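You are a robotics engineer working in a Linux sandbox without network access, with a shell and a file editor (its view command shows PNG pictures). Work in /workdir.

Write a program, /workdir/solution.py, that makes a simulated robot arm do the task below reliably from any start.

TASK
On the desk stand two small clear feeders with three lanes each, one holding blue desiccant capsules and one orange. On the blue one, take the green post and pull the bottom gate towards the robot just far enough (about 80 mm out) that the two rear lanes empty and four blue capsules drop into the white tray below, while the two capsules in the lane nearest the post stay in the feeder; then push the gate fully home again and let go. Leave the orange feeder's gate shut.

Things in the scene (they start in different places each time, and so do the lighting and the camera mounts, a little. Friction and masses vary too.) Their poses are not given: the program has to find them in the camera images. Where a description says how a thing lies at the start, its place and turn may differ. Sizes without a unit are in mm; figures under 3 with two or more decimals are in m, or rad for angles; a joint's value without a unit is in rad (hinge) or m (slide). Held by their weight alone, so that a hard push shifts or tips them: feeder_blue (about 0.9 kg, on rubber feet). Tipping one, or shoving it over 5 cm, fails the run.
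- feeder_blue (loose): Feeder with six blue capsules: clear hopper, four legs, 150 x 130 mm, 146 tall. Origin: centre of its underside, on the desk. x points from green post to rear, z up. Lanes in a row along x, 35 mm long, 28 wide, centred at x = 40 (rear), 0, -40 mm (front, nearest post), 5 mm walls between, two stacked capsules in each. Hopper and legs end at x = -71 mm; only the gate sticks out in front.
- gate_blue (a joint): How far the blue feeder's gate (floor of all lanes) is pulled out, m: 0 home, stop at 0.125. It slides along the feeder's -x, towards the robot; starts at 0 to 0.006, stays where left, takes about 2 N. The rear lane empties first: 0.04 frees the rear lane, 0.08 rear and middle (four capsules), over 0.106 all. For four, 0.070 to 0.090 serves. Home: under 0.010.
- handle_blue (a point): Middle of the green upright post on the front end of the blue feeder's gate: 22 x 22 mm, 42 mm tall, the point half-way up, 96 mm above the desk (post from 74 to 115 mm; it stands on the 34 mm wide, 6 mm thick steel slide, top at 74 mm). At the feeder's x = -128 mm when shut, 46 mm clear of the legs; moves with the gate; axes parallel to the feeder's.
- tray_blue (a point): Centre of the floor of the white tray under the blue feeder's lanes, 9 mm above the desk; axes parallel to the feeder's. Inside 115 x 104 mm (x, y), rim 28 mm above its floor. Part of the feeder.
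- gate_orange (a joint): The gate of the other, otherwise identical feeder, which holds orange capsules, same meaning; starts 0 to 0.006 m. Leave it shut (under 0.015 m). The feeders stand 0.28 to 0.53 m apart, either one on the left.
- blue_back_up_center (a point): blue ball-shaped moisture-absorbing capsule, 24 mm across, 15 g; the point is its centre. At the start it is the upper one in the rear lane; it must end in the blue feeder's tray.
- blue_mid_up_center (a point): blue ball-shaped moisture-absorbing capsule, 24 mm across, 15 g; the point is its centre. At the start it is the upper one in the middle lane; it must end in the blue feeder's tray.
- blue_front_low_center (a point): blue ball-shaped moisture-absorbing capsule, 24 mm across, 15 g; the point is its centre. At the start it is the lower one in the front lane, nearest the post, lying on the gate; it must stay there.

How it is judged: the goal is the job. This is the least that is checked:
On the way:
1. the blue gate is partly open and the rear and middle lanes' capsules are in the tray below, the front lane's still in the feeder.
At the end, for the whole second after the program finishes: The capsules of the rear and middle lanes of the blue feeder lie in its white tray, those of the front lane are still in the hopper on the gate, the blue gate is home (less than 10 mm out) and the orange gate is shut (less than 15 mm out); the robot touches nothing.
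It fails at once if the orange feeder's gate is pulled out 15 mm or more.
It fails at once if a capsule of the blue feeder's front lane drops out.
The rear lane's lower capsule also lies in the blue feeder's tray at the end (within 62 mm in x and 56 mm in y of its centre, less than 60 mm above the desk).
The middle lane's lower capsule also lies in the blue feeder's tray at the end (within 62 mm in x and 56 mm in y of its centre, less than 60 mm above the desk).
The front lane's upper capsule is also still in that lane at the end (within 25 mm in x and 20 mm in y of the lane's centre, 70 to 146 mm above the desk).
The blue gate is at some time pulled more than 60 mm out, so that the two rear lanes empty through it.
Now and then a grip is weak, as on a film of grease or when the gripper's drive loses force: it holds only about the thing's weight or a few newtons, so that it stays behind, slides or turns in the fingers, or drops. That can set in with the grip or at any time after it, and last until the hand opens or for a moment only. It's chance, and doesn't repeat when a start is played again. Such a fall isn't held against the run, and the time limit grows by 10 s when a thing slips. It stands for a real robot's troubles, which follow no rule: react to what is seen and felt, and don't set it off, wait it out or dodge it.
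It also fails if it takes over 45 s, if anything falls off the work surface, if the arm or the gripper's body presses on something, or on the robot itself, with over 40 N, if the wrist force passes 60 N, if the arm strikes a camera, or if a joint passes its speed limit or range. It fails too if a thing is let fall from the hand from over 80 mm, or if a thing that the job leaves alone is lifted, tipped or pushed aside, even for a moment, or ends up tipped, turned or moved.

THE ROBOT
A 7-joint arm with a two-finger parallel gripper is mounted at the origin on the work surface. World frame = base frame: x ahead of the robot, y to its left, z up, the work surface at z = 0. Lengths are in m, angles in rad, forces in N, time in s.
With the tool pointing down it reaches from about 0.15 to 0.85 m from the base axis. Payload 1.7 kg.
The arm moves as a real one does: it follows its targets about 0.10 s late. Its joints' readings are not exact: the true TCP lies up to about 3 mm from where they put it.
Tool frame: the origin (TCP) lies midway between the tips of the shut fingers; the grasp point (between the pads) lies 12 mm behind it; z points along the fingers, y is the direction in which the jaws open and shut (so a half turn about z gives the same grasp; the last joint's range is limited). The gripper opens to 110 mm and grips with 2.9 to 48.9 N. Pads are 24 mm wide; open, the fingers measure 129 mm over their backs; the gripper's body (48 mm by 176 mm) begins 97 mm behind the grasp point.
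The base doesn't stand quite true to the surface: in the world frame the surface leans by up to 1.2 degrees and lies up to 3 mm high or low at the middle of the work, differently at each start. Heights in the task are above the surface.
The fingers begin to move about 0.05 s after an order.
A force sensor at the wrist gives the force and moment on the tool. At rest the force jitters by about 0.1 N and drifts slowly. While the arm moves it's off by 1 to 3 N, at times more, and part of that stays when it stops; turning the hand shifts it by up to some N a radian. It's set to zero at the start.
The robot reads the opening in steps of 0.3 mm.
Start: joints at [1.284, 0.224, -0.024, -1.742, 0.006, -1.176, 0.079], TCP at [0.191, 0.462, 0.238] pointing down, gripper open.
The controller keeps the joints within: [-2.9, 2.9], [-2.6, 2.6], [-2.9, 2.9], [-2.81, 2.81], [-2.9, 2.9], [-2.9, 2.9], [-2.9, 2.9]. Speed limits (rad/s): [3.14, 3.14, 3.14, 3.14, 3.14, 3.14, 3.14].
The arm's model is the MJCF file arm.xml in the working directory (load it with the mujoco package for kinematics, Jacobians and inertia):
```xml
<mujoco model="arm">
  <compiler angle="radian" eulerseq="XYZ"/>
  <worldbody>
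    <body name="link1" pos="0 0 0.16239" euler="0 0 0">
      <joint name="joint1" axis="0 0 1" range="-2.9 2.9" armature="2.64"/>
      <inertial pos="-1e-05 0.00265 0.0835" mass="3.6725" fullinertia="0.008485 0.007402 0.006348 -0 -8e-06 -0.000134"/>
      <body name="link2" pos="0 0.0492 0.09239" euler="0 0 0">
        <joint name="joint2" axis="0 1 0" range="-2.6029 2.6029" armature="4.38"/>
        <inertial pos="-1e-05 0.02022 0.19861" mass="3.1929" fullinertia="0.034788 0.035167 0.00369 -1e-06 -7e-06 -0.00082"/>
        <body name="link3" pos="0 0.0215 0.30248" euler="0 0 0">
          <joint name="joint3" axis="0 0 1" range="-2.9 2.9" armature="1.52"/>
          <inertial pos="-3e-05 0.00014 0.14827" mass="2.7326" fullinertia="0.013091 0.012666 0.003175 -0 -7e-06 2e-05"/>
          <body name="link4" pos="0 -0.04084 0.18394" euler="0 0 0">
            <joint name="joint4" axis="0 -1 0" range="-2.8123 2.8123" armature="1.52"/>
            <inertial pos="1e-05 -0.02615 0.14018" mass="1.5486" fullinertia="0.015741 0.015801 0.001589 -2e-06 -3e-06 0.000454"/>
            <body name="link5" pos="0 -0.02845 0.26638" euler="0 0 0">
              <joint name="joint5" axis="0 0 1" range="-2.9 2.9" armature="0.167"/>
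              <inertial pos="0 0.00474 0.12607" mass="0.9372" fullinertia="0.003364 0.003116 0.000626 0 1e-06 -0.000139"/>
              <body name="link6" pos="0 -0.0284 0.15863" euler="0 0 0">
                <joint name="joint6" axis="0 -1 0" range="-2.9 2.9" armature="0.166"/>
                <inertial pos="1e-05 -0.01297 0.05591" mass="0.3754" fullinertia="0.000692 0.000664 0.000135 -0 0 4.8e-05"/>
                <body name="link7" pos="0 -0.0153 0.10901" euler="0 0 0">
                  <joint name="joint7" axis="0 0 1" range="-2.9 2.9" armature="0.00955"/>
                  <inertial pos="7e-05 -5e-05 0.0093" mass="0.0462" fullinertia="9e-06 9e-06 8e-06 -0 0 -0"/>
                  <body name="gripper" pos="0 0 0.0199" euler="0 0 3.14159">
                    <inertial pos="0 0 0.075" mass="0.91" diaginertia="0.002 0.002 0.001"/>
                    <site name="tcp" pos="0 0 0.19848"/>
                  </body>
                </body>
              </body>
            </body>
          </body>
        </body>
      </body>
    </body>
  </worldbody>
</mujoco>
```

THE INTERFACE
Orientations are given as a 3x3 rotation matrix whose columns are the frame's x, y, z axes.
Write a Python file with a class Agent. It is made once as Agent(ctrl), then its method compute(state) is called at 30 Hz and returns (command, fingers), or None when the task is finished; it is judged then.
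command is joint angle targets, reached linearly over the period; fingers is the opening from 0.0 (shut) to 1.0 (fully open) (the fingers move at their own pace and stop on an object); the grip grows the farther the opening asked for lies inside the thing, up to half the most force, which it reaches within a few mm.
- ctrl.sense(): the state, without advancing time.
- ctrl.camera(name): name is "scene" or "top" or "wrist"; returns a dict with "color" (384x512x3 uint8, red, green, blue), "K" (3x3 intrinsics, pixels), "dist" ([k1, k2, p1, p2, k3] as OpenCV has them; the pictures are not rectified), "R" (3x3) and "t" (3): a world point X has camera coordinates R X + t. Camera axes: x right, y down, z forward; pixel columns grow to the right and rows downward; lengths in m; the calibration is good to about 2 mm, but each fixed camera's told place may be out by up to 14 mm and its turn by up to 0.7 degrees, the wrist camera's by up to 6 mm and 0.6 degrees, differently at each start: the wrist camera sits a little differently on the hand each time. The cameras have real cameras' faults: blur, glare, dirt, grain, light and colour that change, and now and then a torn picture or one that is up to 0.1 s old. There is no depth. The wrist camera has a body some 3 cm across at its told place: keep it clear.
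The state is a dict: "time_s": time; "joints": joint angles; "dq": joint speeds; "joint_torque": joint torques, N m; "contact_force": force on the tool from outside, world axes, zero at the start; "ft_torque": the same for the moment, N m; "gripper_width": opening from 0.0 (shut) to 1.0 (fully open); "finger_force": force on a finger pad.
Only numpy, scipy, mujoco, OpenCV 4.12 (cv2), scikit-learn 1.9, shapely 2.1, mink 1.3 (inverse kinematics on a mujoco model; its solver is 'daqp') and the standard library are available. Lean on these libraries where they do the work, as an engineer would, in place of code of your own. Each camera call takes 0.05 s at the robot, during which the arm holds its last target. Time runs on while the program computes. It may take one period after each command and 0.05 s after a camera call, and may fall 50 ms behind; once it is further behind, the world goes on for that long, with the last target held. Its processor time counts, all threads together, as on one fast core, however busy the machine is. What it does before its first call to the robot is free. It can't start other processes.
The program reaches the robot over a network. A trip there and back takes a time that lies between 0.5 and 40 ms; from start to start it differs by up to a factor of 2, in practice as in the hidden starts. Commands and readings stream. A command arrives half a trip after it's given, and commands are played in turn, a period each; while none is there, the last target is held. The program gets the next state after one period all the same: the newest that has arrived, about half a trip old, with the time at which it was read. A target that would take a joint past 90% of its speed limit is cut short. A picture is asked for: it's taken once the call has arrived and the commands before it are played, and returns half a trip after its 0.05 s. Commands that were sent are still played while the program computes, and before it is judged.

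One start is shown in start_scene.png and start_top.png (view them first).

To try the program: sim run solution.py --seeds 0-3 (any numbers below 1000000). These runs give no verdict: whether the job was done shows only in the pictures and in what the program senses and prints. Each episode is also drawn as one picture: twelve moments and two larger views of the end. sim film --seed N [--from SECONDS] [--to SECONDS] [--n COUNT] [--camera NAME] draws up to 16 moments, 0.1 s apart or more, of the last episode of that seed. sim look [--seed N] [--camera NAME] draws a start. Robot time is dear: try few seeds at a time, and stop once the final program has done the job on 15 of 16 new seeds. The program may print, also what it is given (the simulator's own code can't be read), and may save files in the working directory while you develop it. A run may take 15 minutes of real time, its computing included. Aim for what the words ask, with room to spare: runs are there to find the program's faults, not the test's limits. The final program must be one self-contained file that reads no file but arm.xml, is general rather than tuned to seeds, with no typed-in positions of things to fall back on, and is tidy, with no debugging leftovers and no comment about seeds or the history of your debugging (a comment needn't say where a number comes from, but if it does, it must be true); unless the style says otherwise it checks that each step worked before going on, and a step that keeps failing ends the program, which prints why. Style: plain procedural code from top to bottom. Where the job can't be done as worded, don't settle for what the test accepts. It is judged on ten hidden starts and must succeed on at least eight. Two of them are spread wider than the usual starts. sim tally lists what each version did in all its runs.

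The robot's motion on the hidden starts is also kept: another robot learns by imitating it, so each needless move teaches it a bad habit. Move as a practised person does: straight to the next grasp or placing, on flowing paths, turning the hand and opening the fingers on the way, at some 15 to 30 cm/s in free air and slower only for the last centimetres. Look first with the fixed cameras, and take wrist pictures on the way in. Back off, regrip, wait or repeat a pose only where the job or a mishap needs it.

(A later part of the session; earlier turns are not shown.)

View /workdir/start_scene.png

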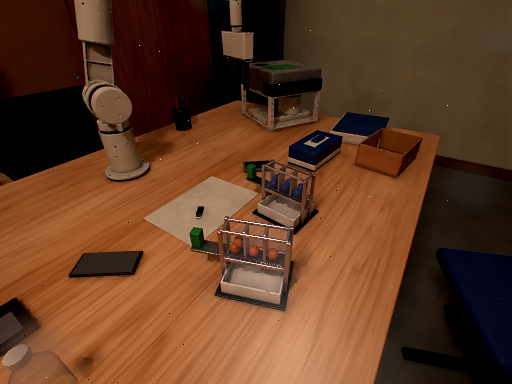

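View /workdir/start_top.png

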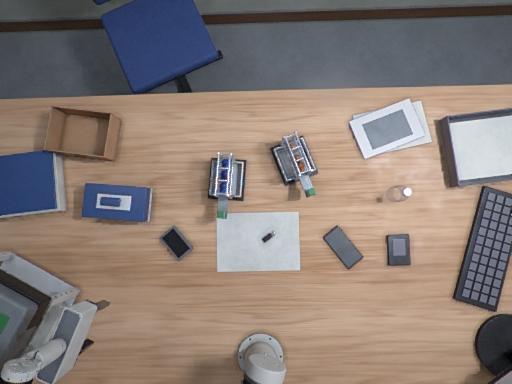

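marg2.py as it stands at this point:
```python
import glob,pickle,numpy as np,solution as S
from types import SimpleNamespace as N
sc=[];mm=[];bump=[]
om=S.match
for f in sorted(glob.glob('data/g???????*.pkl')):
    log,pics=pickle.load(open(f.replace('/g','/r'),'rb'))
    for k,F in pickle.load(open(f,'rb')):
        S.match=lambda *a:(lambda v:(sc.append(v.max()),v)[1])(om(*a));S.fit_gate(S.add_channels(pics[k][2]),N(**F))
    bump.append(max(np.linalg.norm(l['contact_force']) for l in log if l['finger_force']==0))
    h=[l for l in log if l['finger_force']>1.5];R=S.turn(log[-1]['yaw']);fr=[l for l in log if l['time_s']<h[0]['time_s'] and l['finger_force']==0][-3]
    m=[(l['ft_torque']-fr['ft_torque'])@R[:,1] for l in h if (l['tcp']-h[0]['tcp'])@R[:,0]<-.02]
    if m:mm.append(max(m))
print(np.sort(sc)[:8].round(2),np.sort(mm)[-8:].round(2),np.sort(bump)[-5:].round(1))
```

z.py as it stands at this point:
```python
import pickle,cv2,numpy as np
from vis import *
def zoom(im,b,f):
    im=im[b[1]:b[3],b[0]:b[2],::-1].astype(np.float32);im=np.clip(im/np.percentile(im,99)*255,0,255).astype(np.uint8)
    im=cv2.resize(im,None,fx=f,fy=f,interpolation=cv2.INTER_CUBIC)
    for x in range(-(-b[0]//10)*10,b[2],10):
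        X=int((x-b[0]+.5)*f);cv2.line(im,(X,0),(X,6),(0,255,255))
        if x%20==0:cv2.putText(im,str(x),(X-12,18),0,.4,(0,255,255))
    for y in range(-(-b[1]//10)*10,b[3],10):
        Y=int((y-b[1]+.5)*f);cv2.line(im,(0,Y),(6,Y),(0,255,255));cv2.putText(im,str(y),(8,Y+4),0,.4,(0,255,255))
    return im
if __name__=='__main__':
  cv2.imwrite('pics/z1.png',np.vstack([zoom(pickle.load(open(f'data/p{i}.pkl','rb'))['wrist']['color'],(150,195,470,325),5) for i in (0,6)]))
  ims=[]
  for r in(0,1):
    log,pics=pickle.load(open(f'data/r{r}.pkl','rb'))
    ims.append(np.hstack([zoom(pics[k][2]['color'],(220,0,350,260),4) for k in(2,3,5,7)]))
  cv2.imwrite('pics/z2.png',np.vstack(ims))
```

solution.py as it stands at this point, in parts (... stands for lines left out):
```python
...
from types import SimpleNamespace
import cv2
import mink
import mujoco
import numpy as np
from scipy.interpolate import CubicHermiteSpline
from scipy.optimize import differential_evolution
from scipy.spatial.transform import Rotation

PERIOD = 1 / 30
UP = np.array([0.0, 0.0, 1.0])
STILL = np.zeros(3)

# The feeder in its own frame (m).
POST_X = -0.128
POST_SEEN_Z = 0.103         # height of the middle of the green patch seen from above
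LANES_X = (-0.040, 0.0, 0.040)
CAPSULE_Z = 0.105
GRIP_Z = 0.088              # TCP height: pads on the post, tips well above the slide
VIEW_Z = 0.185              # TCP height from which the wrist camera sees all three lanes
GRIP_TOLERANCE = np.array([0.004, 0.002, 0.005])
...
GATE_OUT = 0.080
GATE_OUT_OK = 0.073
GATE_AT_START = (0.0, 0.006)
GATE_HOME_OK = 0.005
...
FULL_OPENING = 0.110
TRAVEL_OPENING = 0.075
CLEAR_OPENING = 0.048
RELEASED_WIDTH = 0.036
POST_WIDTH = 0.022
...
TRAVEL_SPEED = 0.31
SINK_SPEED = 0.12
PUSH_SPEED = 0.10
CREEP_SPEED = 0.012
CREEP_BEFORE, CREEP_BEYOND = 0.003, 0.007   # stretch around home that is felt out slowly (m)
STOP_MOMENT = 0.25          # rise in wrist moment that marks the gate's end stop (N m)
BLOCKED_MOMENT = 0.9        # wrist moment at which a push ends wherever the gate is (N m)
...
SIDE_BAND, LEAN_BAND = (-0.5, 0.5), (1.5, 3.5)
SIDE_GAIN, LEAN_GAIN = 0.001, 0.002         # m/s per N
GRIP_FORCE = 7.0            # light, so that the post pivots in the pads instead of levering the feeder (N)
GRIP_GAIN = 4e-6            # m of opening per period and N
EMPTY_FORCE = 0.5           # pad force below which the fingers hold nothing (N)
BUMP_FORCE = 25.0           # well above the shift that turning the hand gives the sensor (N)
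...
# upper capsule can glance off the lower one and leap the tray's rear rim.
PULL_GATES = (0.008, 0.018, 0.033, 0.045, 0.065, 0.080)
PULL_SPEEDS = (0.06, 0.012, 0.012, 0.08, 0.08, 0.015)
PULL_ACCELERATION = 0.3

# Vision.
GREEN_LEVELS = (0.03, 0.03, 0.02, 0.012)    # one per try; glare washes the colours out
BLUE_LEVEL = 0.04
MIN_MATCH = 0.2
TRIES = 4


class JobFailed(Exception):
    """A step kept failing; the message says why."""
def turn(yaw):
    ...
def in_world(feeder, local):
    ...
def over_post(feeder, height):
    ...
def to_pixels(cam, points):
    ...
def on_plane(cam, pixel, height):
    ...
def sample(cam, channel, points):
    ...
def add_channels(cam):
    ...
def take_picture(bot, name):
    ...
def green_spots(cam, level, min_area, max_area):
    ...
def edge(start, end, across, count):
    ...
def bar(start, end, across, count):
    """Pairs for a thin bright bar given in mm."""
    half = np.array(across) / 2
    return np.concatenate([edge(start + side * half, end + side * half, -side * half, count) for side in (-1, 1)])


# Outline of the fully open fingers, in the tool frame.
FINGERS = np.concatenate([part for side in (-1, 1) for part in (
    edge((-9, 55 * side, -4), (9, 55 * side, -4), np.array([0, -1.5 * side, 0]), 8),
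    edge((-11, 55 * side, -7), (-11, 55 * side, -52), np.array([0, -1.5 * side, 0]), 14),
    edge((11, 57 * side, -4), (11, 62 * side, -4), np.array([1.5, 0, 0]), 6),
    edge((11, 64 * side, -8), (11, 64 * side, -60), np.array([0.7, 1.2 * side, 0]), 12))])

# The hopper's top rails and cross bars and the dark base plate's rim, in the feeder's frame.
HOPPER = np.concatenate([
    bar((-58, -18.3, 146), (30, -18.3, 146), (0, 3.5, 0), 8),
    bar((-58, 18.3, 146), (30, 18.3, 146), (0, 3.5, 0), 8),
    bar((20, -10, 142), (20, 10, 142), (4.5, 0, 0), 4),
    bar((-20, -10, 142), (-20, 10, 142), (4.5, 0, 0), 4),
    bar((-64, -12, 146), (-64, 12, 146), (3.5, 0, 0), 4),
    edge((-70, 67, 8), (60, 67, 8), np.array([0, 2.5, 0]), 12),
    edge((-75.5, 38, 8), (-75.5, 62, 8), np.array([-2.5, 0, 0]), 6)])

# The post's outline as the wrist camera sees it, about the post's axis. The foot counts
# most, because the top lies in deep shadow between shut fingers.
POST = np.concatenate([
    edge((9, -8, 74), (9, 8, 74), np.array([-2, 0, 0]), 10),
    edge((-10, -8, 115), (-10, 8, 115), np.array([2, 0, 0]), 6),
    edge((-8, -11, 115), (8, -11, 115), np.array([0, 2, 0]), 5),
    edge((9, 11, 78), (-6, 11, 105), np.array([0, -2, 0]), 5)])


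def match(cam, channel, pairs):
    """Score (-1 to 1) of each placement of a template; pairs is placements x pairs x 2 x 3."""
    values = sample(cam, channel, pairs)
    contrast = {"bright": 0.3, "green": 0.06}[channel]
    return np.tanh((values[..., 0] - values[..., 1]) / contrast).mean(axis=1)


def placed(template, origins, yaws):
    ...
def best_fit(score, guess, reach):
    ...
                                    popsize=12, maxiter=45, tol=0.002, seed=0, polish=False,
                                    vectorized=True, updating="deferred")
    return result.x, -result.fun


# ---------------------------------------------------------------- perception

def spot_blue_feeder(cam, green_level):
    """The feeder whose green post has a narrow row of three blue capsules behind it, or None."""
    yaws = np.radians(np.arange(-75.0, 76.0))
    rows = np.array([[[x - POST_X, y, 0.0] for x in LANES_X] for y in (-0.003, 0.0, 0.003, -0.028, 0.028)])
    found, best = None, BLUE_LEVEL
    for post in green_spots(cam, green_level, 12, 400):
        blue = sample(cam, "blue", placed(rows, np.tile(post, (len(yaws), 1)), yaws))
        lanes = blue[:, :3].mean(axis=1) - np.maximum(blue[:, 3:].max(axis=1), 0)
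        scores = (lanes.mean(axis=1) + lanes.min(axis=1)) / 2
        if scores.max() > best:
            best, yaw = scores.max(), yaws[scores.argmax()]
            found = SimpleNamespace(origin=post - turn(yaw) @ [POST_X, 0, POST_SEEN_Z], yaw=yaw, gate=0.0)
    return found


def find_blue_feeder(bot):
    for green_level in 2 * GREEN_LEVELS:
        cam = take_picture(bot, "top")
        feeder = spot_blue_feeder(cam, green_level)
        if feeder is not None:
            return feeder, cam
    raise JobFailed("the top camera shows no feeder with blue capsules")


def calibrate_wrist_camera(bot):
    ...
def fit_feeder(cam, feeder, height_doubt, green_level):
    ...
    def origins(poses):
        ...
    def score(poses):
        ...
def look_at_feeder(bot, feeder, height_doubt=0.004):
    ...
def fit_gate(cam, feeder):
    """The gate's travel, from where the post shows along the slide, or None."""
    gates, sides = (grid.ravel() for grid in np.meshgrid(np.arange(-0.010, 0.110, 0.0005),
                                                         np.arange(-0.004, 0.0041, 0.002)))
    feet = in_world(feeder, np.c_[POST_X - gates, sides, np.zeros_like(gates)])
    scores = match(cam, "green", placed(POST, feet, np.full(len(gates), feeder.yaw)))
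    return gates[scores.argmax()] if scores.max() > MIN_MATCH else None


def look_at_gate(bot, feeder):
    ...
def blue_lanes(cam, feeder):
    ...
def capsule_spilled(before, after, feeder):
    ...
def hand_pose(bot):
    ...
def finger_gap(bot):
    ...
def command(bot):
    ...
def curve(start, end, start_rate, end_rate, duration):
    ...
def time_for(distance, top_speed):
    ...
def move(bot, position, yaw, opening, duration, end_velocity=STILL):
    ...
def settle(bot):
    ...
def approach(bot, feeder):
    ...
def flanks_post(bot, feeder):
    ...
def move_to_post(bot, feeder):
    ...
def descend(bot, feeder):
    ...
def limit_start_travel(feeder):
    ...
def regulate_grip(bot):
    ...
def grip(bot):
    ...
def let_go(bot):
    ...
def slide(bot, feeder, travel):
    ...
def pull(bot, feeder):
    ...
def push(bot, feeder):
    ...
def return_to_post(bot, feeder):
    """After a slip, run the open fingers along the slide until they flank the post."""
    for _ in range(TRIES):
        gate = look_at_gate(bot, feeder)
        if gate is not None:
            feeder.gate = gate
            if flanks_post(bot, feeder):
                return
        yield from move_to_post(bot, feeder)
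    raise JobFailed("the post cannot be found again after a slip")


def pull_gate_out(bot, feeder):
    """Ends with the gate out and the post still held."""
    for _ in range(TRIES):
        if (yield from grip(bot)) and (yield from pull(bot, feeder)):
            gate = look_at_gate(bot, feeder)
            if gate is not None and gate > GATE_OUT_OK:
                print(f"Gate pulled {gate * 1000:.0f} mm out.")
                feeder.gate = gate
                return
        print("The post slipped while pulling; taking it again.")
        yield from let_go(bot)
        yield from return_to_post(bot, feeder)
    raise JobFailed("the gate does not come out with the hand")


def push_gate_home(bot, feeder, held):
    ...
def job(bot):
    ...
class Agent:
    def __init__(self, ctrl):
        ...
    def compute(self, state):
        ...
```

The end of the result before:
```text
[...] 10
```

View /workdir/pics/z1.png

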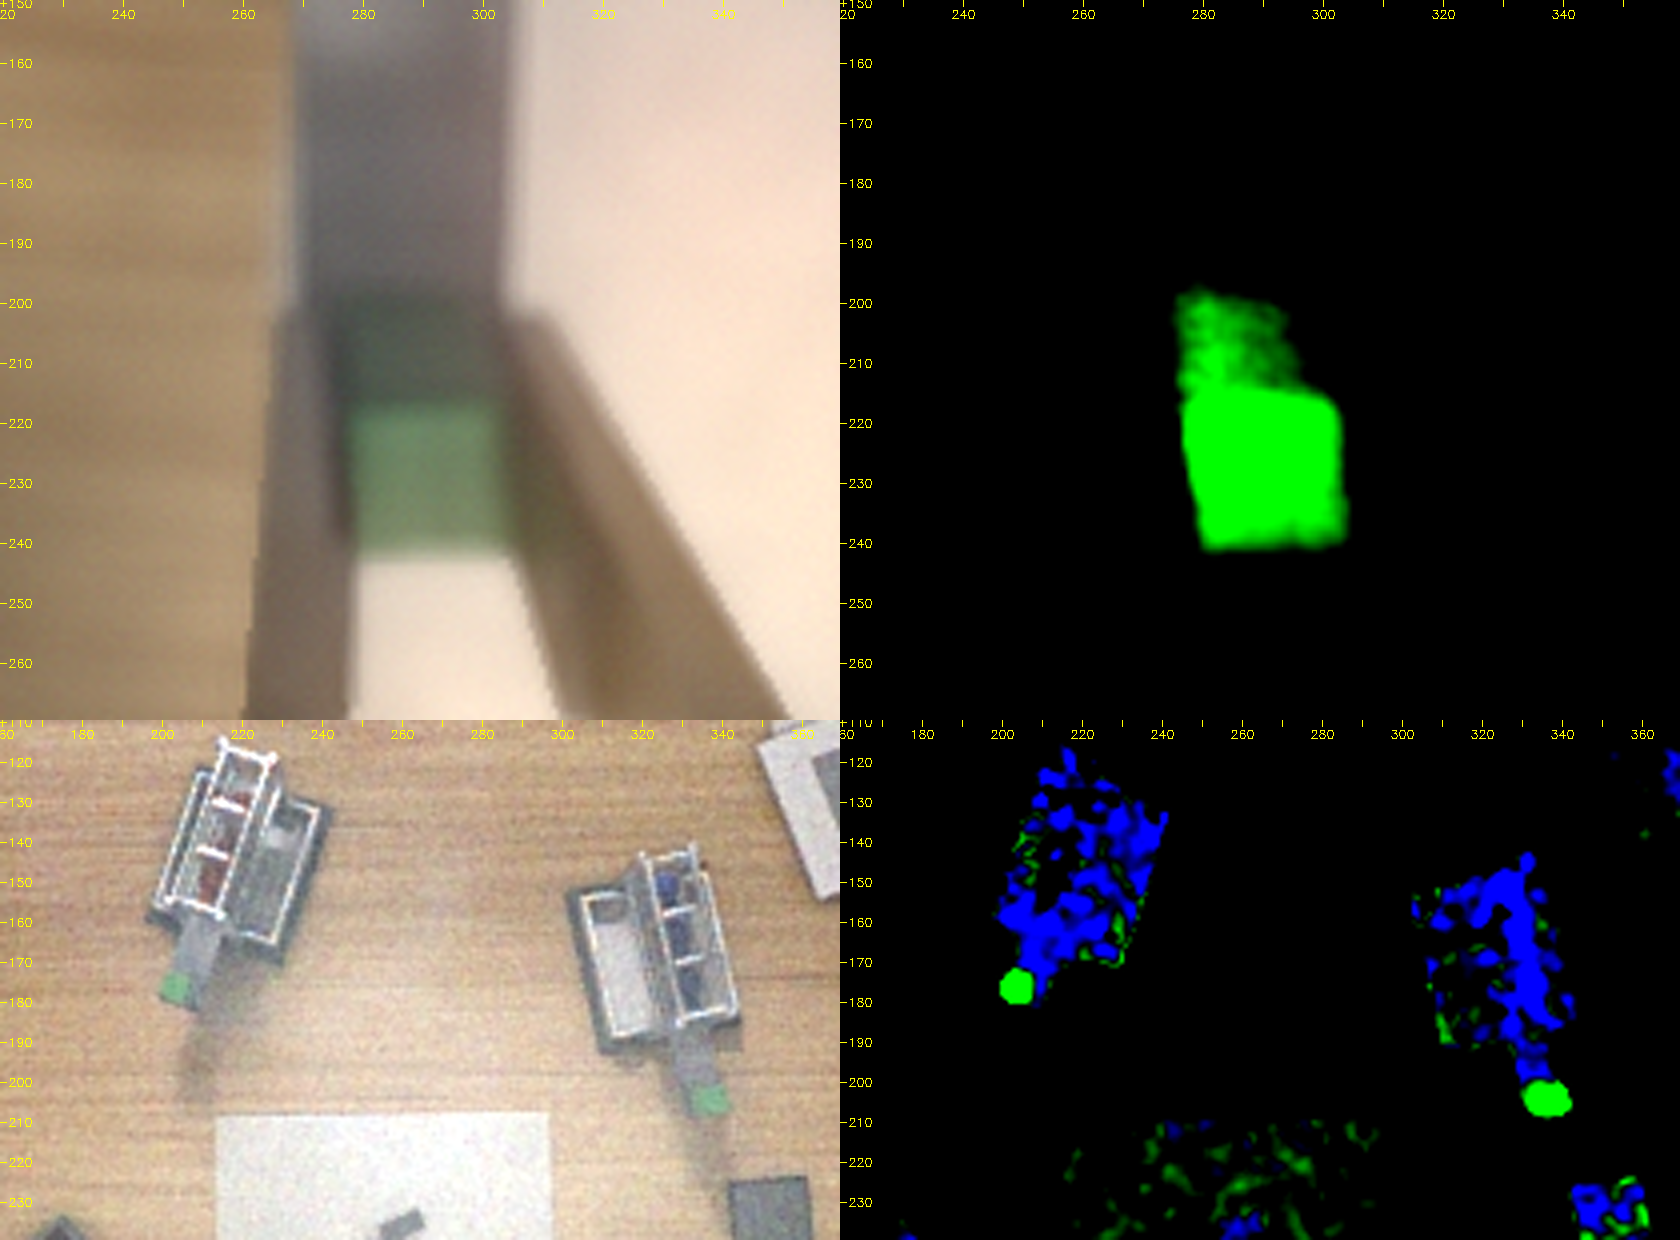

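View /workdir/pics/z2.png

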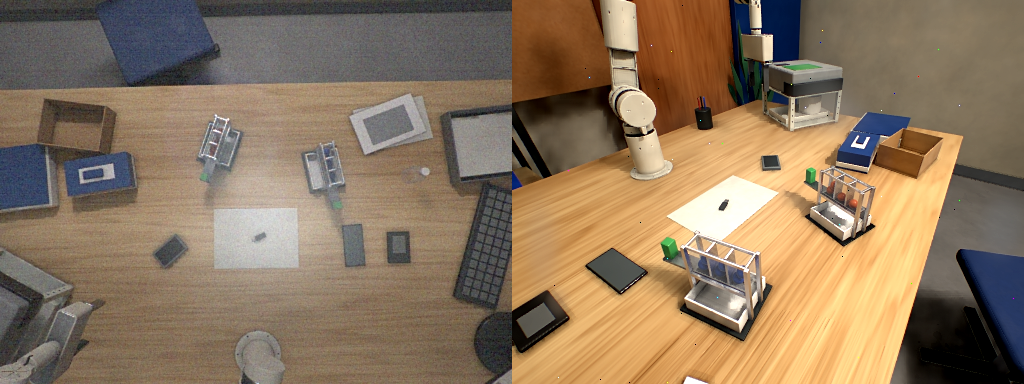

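```bash
cd /workdir; python3 - <<'E'
s=open('solution.py').read()
def rep(a,b):
    global s
    assert a in s,a
    s=s.replace(a,b)
a=s.index("def spot_blue_feeder(");b=s.index("def find_blue_feeder(")
s=s[:a]+'''def spot_blue_feeder(cam, green_level):
    """The feeder whose green post has a narrow row of three blue capsules behind it, or None."""
    yaws = np.radians(np.arange(-75.0, 76.0))
    rows = np.array([[[x - POST_X, y, 0.0] for x in LANES_X] for y in (-0.003, 0.0, 0.003, -0.028, 0.028)])
    found, best = None, green_level / 2
    for post in green_spots(cam, green_level, 12, 400):
        if np.linalg.norm(post[:2]) > ARM_REACH:
            continue
        blue = sample(cam, "blue", placed(rows, np.tile(post, (len(yaws), 1)), yaws))
        lanes = blue[:, :3].mean(axis=1) - np.maximum(blue[:, 3:].max(axis=1), 0)
        scores = (lanes.mean(axis=1) + lanes.min(axis=1)) / 2
        if scores.max() > best:
            best, yaw = scores.max(), yaws[scores.argmax()]
            found = SimpleNamespace(origin=post - turn(yaw) @ [POST_X, 0, POST_SEEN_Z], yaw=yaw, gate=0.0)
    return found


'''+s[b:]
rep("STILL = np.zeros(3)\n","STILL = np.zeros(3)\nARM_REACH = 0.85\n")
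rep("BLUE_LEVEL = 0.04","BLUE_LEVEL = 0.02")
rep('''def match(cam''','''# The post's top and rear faces against their surroundings, which tells its foot from its top's rear edge.
POST_FACES = np.array([[(x, y, z), (outside, y, z)] for y in (-5, 0, 5)
                       for x, z, outside in ((-6, 115, -17), (0, 115, -17), (6, 115, 30), (11, 90, 22))]) / 1000


def match(cam''')
rep('''    edge((9, 11, 78), (-6, 11, 105), np.array([0, -2, 0]), 5)])

''','''    edge((9, 11, 78), (-6, 11, 105), np.array([0, -2, 0]), 5)])
''')
rep('''    scores = match(cam, "green", placed(POST, feet, np.full(len(gates), feeder.yaw)))
    return gates[scores.argmax()] if scores.max() > MIN_MATCH else None''','''    yaws = np.full(len(gates), feeder.yaw)
    scores = match(cam, "green", placed(POST, feet, yaws)) + match(cam, "green", placed(POST_FACES, feet, yaws))
    return gates[scores.argmax()] if scores.max() > MIN_MATCH else None''')
rep('''                feeder.gate = gate
                return
        print("The post''','''                feeder.gate = min(gate, GATE_OUT)       # a slipping post can only lag the hand
                return
        print("The post''')
open('solution.py','w').write(s)
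E
cat > replay.py <<'E'
import glob,pickle,cv2,numpy as np,solution as S,v1
from types import SimpleNamespace as N
rng=np.random.default_rng(0)
def haze(c,h): return dict(c,color=np.clip(c['color']*(1-h)+h*np.array([175,168,160])+rng.normal(0,3*(h>0),c['color'].shape),0,255).astype(np.uint8))
logs=[(f,pickle.load(open(f.replace('/g','/r'),'rb'))[1],pickle.load(open(f,'rb'))) for f in sorted(glob.glob('data/g???????*.pkl'))]
for h in(0,.3,.5,.65):
    bad=[];ge=[];we=[]
    for f,p,G in logs:
        ref=S.spot_blue_feeder(S.add_channels(p[0][2]),.03)
        for lv in S.GREEN_LEVELS:
            F=S.spot_blue_feeder(S.add_channels(haze(p[0][2],h)),lv)
            if F:break
        if not G and h==0:print('115',S.over_post(F,0),np.degrees(F.yaw))
        if F is None: bad.append('none')
        elif np.linalg.norm(S.over_post(F,0)-S.over_post(ref,0))>.01 or abs(F.yaw-ref.yaw)>.06: bad.append((f,(S.over_post(F,0)-S.over_post(ref,0)).round(3),round(F.yaw-ref.yaw,2)))
        for k,Fd in G:
            a=v1.fit_gate(S.add_channels(p[k][2]),N(**Fd));b=S.fit_gate(S.add_channels(haze(p[k][2],h)),N(**Fd))
            ge.append(np.nan if b is None else round((b-a)*1e3,1))
        if G:
            w=[q for q in p if q[1]=='wrist'][1][2];r=S.fit_feeder(S.add_channels(w),ref,.014,.03)
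            for lv in S.GREEN_LEVELS:
                c=S.add_channels(haze(w,h));F=S.fit_feeder(c,ref,.014,lv)
                if F:break
            we.append(np.nan if F is None or not any(S.blue_lanes(c,F)) else np.linalg.norm(S.over_post(F,0)-S.over_post(r,0))*1e3)
    ge=np.array(ge);we=np.array(we);print(h,len(logs),'top bad',bad,'| gate',len(ge),'none',np.isnan(ge).sum(),'big',ge[np.abs(ge)>3],'| wrist none',np.isnan(we).sum(),'max',np.sort(we[~np.isnan(we)])[-3:].round(1))
E
OMP_NUM_THREADS=1 python3 replay.py
```

```text
115 [ 5.08471039e-01 -5.01549733e-02 -1.38777878e-17] -9.0
115 [ 5.04296930e-01 -2.65115309e-01 -1.38777878e-17] 9.0
0 30 top bad [] | gate 59 none 0 big [-17.5] | wrist none 0 max [0. 0. 0.]
0.3 30 top bad [] | gate 59 none 0 big [-18.5] | wrist none 0 max [2.  2.6 3. ]
0.5 30 top bad [] | gate 59 none 1 big [7.5] | wrist none 2 max [ 2.9  3.1 10.2]
0.65 30 top bad ['none', 'none', 'none', 'none', 'none', 'none', 'none', 'none', 'none', 'none'] | gate 59 none 10 big [-13.5] | wrist none 17 max [2.2 3.4 5.2]
```

```bash
cd /workdir; (sim run solution.py --seeds 113-113; sim run solution.py --seeds 115-115) | grep -v drawn; sim run solution.py --seeds 200-207 > f1.txt; sim run solution.py --seeds 208-215 > f2.txt; cat f1.txt f2.txt | grep -v -e drawn -e printed | sed 's/peaks.*limit)://' | tr '\n' ' ' | sed 's/seed/\nseed/g; s/  */ /g'; python3 - <<'E'
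import re,cv2,numpy as np
F=re.findall(r'/workdir\S+png',open('f1.txt').read()+open('f2.txt').read())
T=[];W=[]
for f in F:
    im=cv2.imread(f);t=cv2.resize(im[760:960,750:1050],None,fx=1.6,fy=1.6,interpolation=cv2.INTER_CUBIC);cv2.putText(t,f[-7:-4],(5,18),0,.6,(0,0,255),2);T.append(t)
    W.append(im[675:955,220:420])
cv2.imwrite('pics/z1.png',np.vstack([np.hstack(T[i:i+4]) for i in range(0,16,4)]))
cv2.imwrite('pics/z2.png',np.vstack([np.hstack(W[i:i+8]) for i in range(0,16,8)]))
E
```

View /workdir/pics/z1.png

View /workdir/pics/z2.png

```text
seed 113: ran (18.11 s)
  peaks (forces smoothed over 0.04 s; joint_speed as a share of its limit): {'wrist_N': 10.19, 'joint_speed': 0.16}
  printed:
    Gate pulled 80 mm out.
    The gate is not home.
    The gate is not home.
    Done: rear lanes empty, front lane full, gate reads -0.9 mm.
1 run
seed 115: ran (12.58 s)
  peaks (forces smoothed over 0.04 s; joint_speed as a share of its limit): {'wrist_N': 7.69, 'joint_speed': 0.28}
  printed:
    Gate pulled 79 mm out.
    Done: rear lanes empty, front lane full, gate reads 0.2 mm.
1 run

seed 200: ran (10.88 s) {'wrist_N': 6.67, 'joint_speed': 0.13} Gate pulled 79 mm out. Done: rear lanes empty, front lane full, gate reads -2.0 mm. 
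seed 201: ran (10.81 s) {'wrist_N': 6.1, 'joint_speed': 0.14} Gate pulled 79 mm out. Done: rear lanes empty, front lane full, gate reads -0.9 mm. 
seed 202: ran (11.06 s) {'wrist_N': 8.08, 'joint_speed': 0.15} Gate pulled 79 mm out. Done: rear lanes empty, front lane full, gate reads 1.0 mm. 
seed 203: ran (10.55 s) {'wrist_N': 6.56, 'joint_speed': 0.14} Gate pulled 80 mm out. Done: rear lanes empty, front lane full, gate reads -1.4 mm. 
seed 204: ran (10.57 s) {'wrist_N': 6.6, 'joint_speed': 0.13} Gate pulled 79 mm out. Done: rear lanes empty, front lane full, gate reads 0.1 mm. 
seed 205: ran (11.02 s) {'wrist_N': 5.86, 'joint_speed': 0.15} Gate pulled 79 mm out. Done: rear lanes empty, front lane full, gate reads 0.1 mm. 
seed 206: ran (11.02 s) {'wrist_N': 6.68, 'joint_speed': 0.15} Gate pulled 80 mm out. Done: rear lanes empty, front lane full, gate reads -2.4 mm. 
seed 207: ran (10.82 s) {'wrist_N': 8.43, 'joint_speed': 0.15} Gate pulled 79 mm out. Done: rear lanes empty, front lane full, gate reads 0.1 mm. 8 run 
seed 208: ran (10.38 s) {'wrist_N': 5.2, 'joint_speed': 0.13} Gate pulled 81 mm out. Done: rear lanes empty, front lane full, gate reads -1.4 mm. 
seed 209: ran (12.16 s) {'wrist_N': 7.64, 'joint_speed': 0.25} Gate pulled 80 mm out. Done: rear lanes empty, front lane full, gate reads 0.2 mm. 
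seed 210: ran (11.98 s) {'wrist_N': 7.68, 'joint_speed': 0.23} Gate pulled 79 mm out. Done: rear lanes empty, front lane full, gate reads 0.2 mm. 
seed 211: ran (11.14 s) {'wrist_N': 7.72, 'joint_speed': 0.16} Gate pulled 80 mm out. Done: rear lanes empty, front lane full, gate reads -1.2 mm. 
seed 212: ran (12.52 s) {'wrist_N': 6.55, 'joint_speed': 0.28} Gate pulled 79 mm out. Done: rear lanes empty, front lane full, gate reads 0.1 mm. 
seed 213: ran (12.38 s) {'wrist_N': 7.2, 'joint_speed': 0.23} Gate pulled 80 mm out. Done: rear lanes empty, front lane full, gate reads -1.9 mm. 
seed 214: ran (11.32 s) {'wrist_N': 7.0, 'joint_speed': 0.16} Gate pulled 79 mm out. Done: rear lanes empty, front lane full, gate reads 0.1 mm. 
seed 215: ran (11.02 s) {'wrist_N': 7.68, 'joint_speed': 0.16} Gate pulled 80 mm out. Done: rear lanes empty, front lane full, gate reads 0.6 mm. 8 run
```

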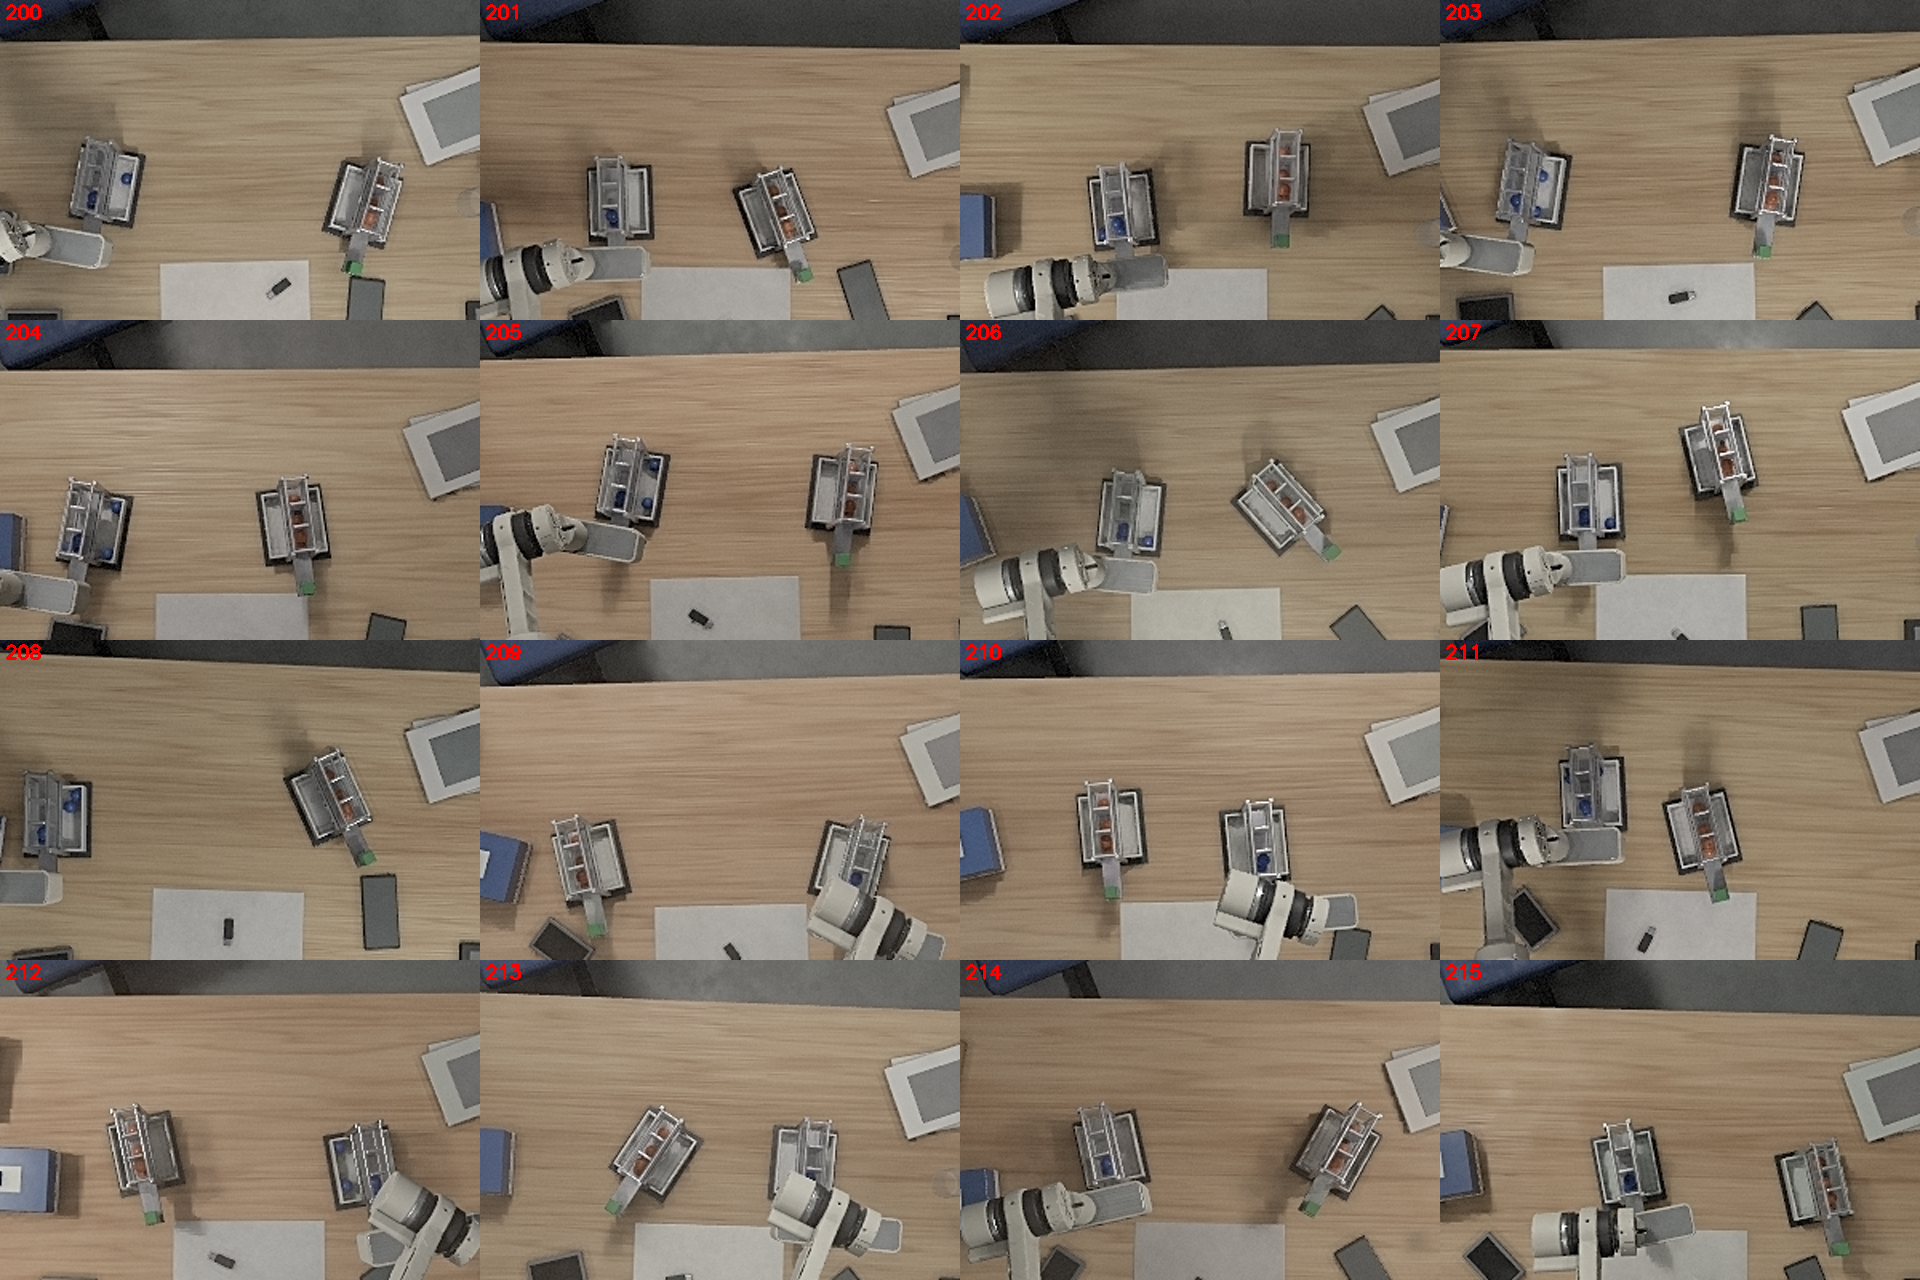

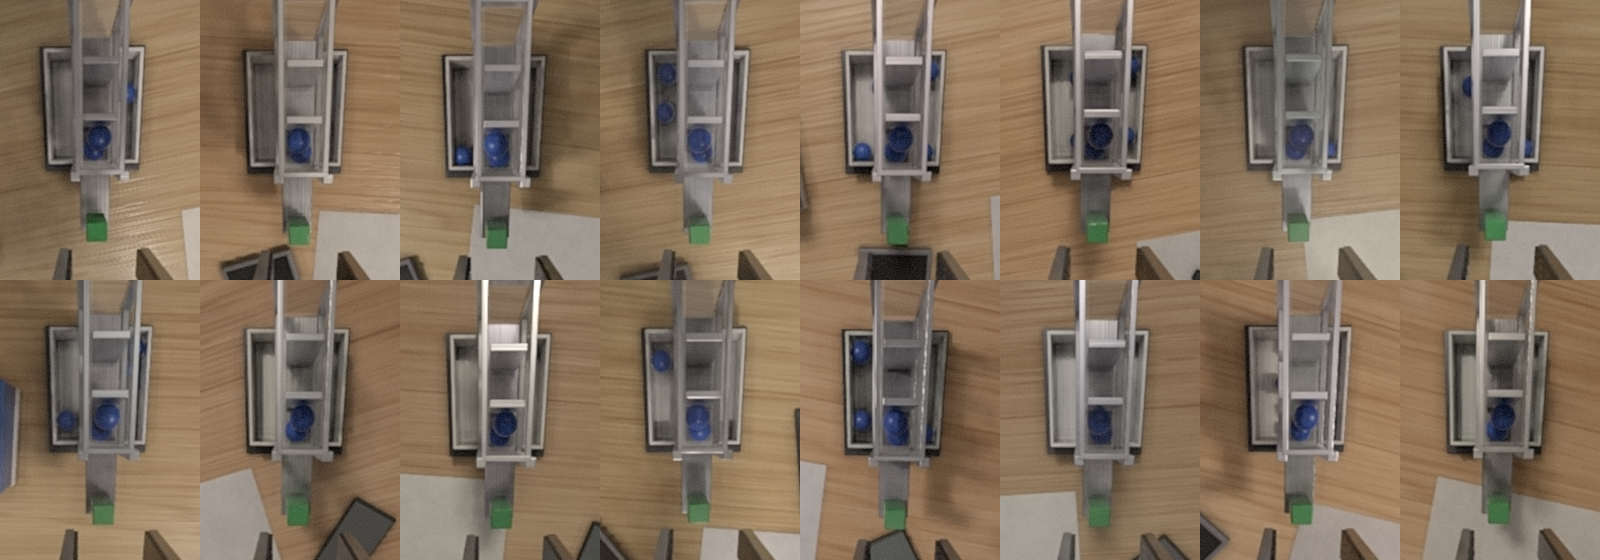

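```bash
cd /workdir; python3 - <<'E'
import pickle,numpy as np,solution as S
from types import SimpleNamespace as N
p=pickle.load(open('data/r5165333668.pkl','rb'))[1];F=N(**pickle.load(open('data/g5165333668.pkl','rb'))[0][1])
c=S.add_channels([q for q in p if q[1]=='wrist'][-1][2])
for g in(-.004,0,.002,.005): F.gate=g;print(g,round(S.fit_feeder(c,F,.004,.03).gate*1e3,1))
E
sim tally | tail -30; awk 'length>120' solution.py; grep -n -i -e seed -e open\( solution.py
```

```text
-0.004 -0.4
0 8.9
0.002 -0.1
0.005 9.8
versions 1-7: 31 runs
version 8, dev.py: 4 runs, on seeds 7,12-14; peak wrist force 8 N, highest fall 33 mm, largest shift of a thing to be left alone 109 mm
version 9, inj.py: 1 runs, on seeds 20; peak wrist force 9 N, highest fall 32 mm, largest shift of a thing to be left alone 86 mm
version 10, inj.py: 1 runs, on seeds 21; peak wrist force 7 N, highest fall 688 mm, largest shift of a thing to be left alone 98 mm
version 11, inj.py: 1 runs, on seeds 22; peak wrist force 9 N, highest fall 34 mm, largest shift of a thing to be left alone 110 mm
version 12, inj.py: 1 runs, on seeds 23; peak wrist force 6 N, highest fall 33 mm, largest shift of a thing to be left alone 87 mm
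version 13, inj.py: 1 runs, on seeds 24; peak wrist force 7 N, highest fall 41 mm, largest shift of a thing to be left alone 109 mm
version 14, inj.py: 1 runs, on seeds 25; peak wrist force 6 N, highest fall 32 mm, largest shift of a thing to be left alone 109 mm
version 15, dev.py: 4 runs, on seeds 26-29; peak wrist force 7 N, highest fall 576 mm, largest shift of a thing to be left alone 104 mm
version 16, dev.py: 6 runs, on seeds 1,7,13,23,26,29; peak wrist force 7 N, highest fall 49 mm, largest shift of a thing to be left alone 113 mm
version 17, solution.py: 16 runs, on seeds 100-115; peak wrist force 8 N, highest fall 61 mm, largest shift of a thing to be left alone 108 mm
version 18, dev.py: 2 runs, on seeds 113,115; peak wrist force 8 N, highest fall 34 mm, largest shift of a thing to be left alone 101 mm
version 19, solution.py as it stands: 18 runs, on seeds 113,115,200-215; peak wrist force 10 N, highest fall 59 mm, largest shift of a thing to be left alone 115 mm
198:                                    popsize=12, maxiter=45, tol=0.002, seed=0, polish=False,
```

```bash
cd /workdir; python3 - <<'E'
import pickle,cv2,numpy as np
ims=[]
for n in (4968386818,4978567308,4987898550,4996227113,5005549656,5015130459):
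    p=pickle.load(open(f'data/r{n}.pkl','rb'))[1]
    a,b=[cv2.GaussianBlur(q[2]['color'].astype(np.float32),(0,0),1) for q in(p[0],p[-2])]
    d=np.abs(a-b*(np.median(a,(0,1))/np.median(b,(0,1)))).max(2)
    im=(p[-2][2]['color'][:,:,::-1]*.6).astype(np.uint8);im[d>35]=(0,0,255);ims.append(im)
cv2.imwrite('pics/z1.png',np.vstack([np.hstack(ims[:3]),np.hstack(ims[3:])]))
print('rear lower capsule, lane to far tray corner: %.0f mm'%np.linalg.norm([40+45.5,40,86-21]))
E
```

View /workdir/pics/z1.png

```text
rear lower capsule, lane to far tray corner: 115 mm
```

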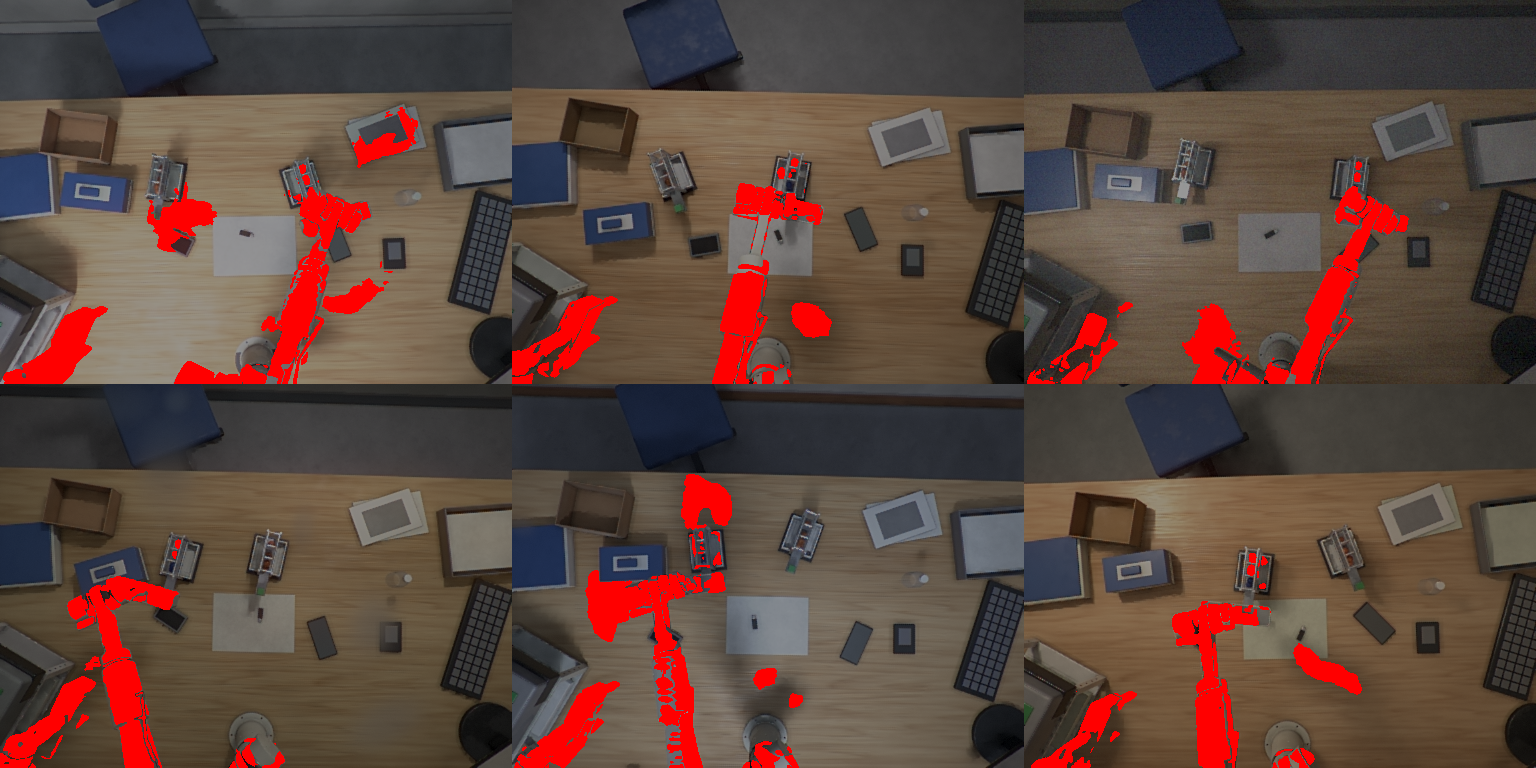

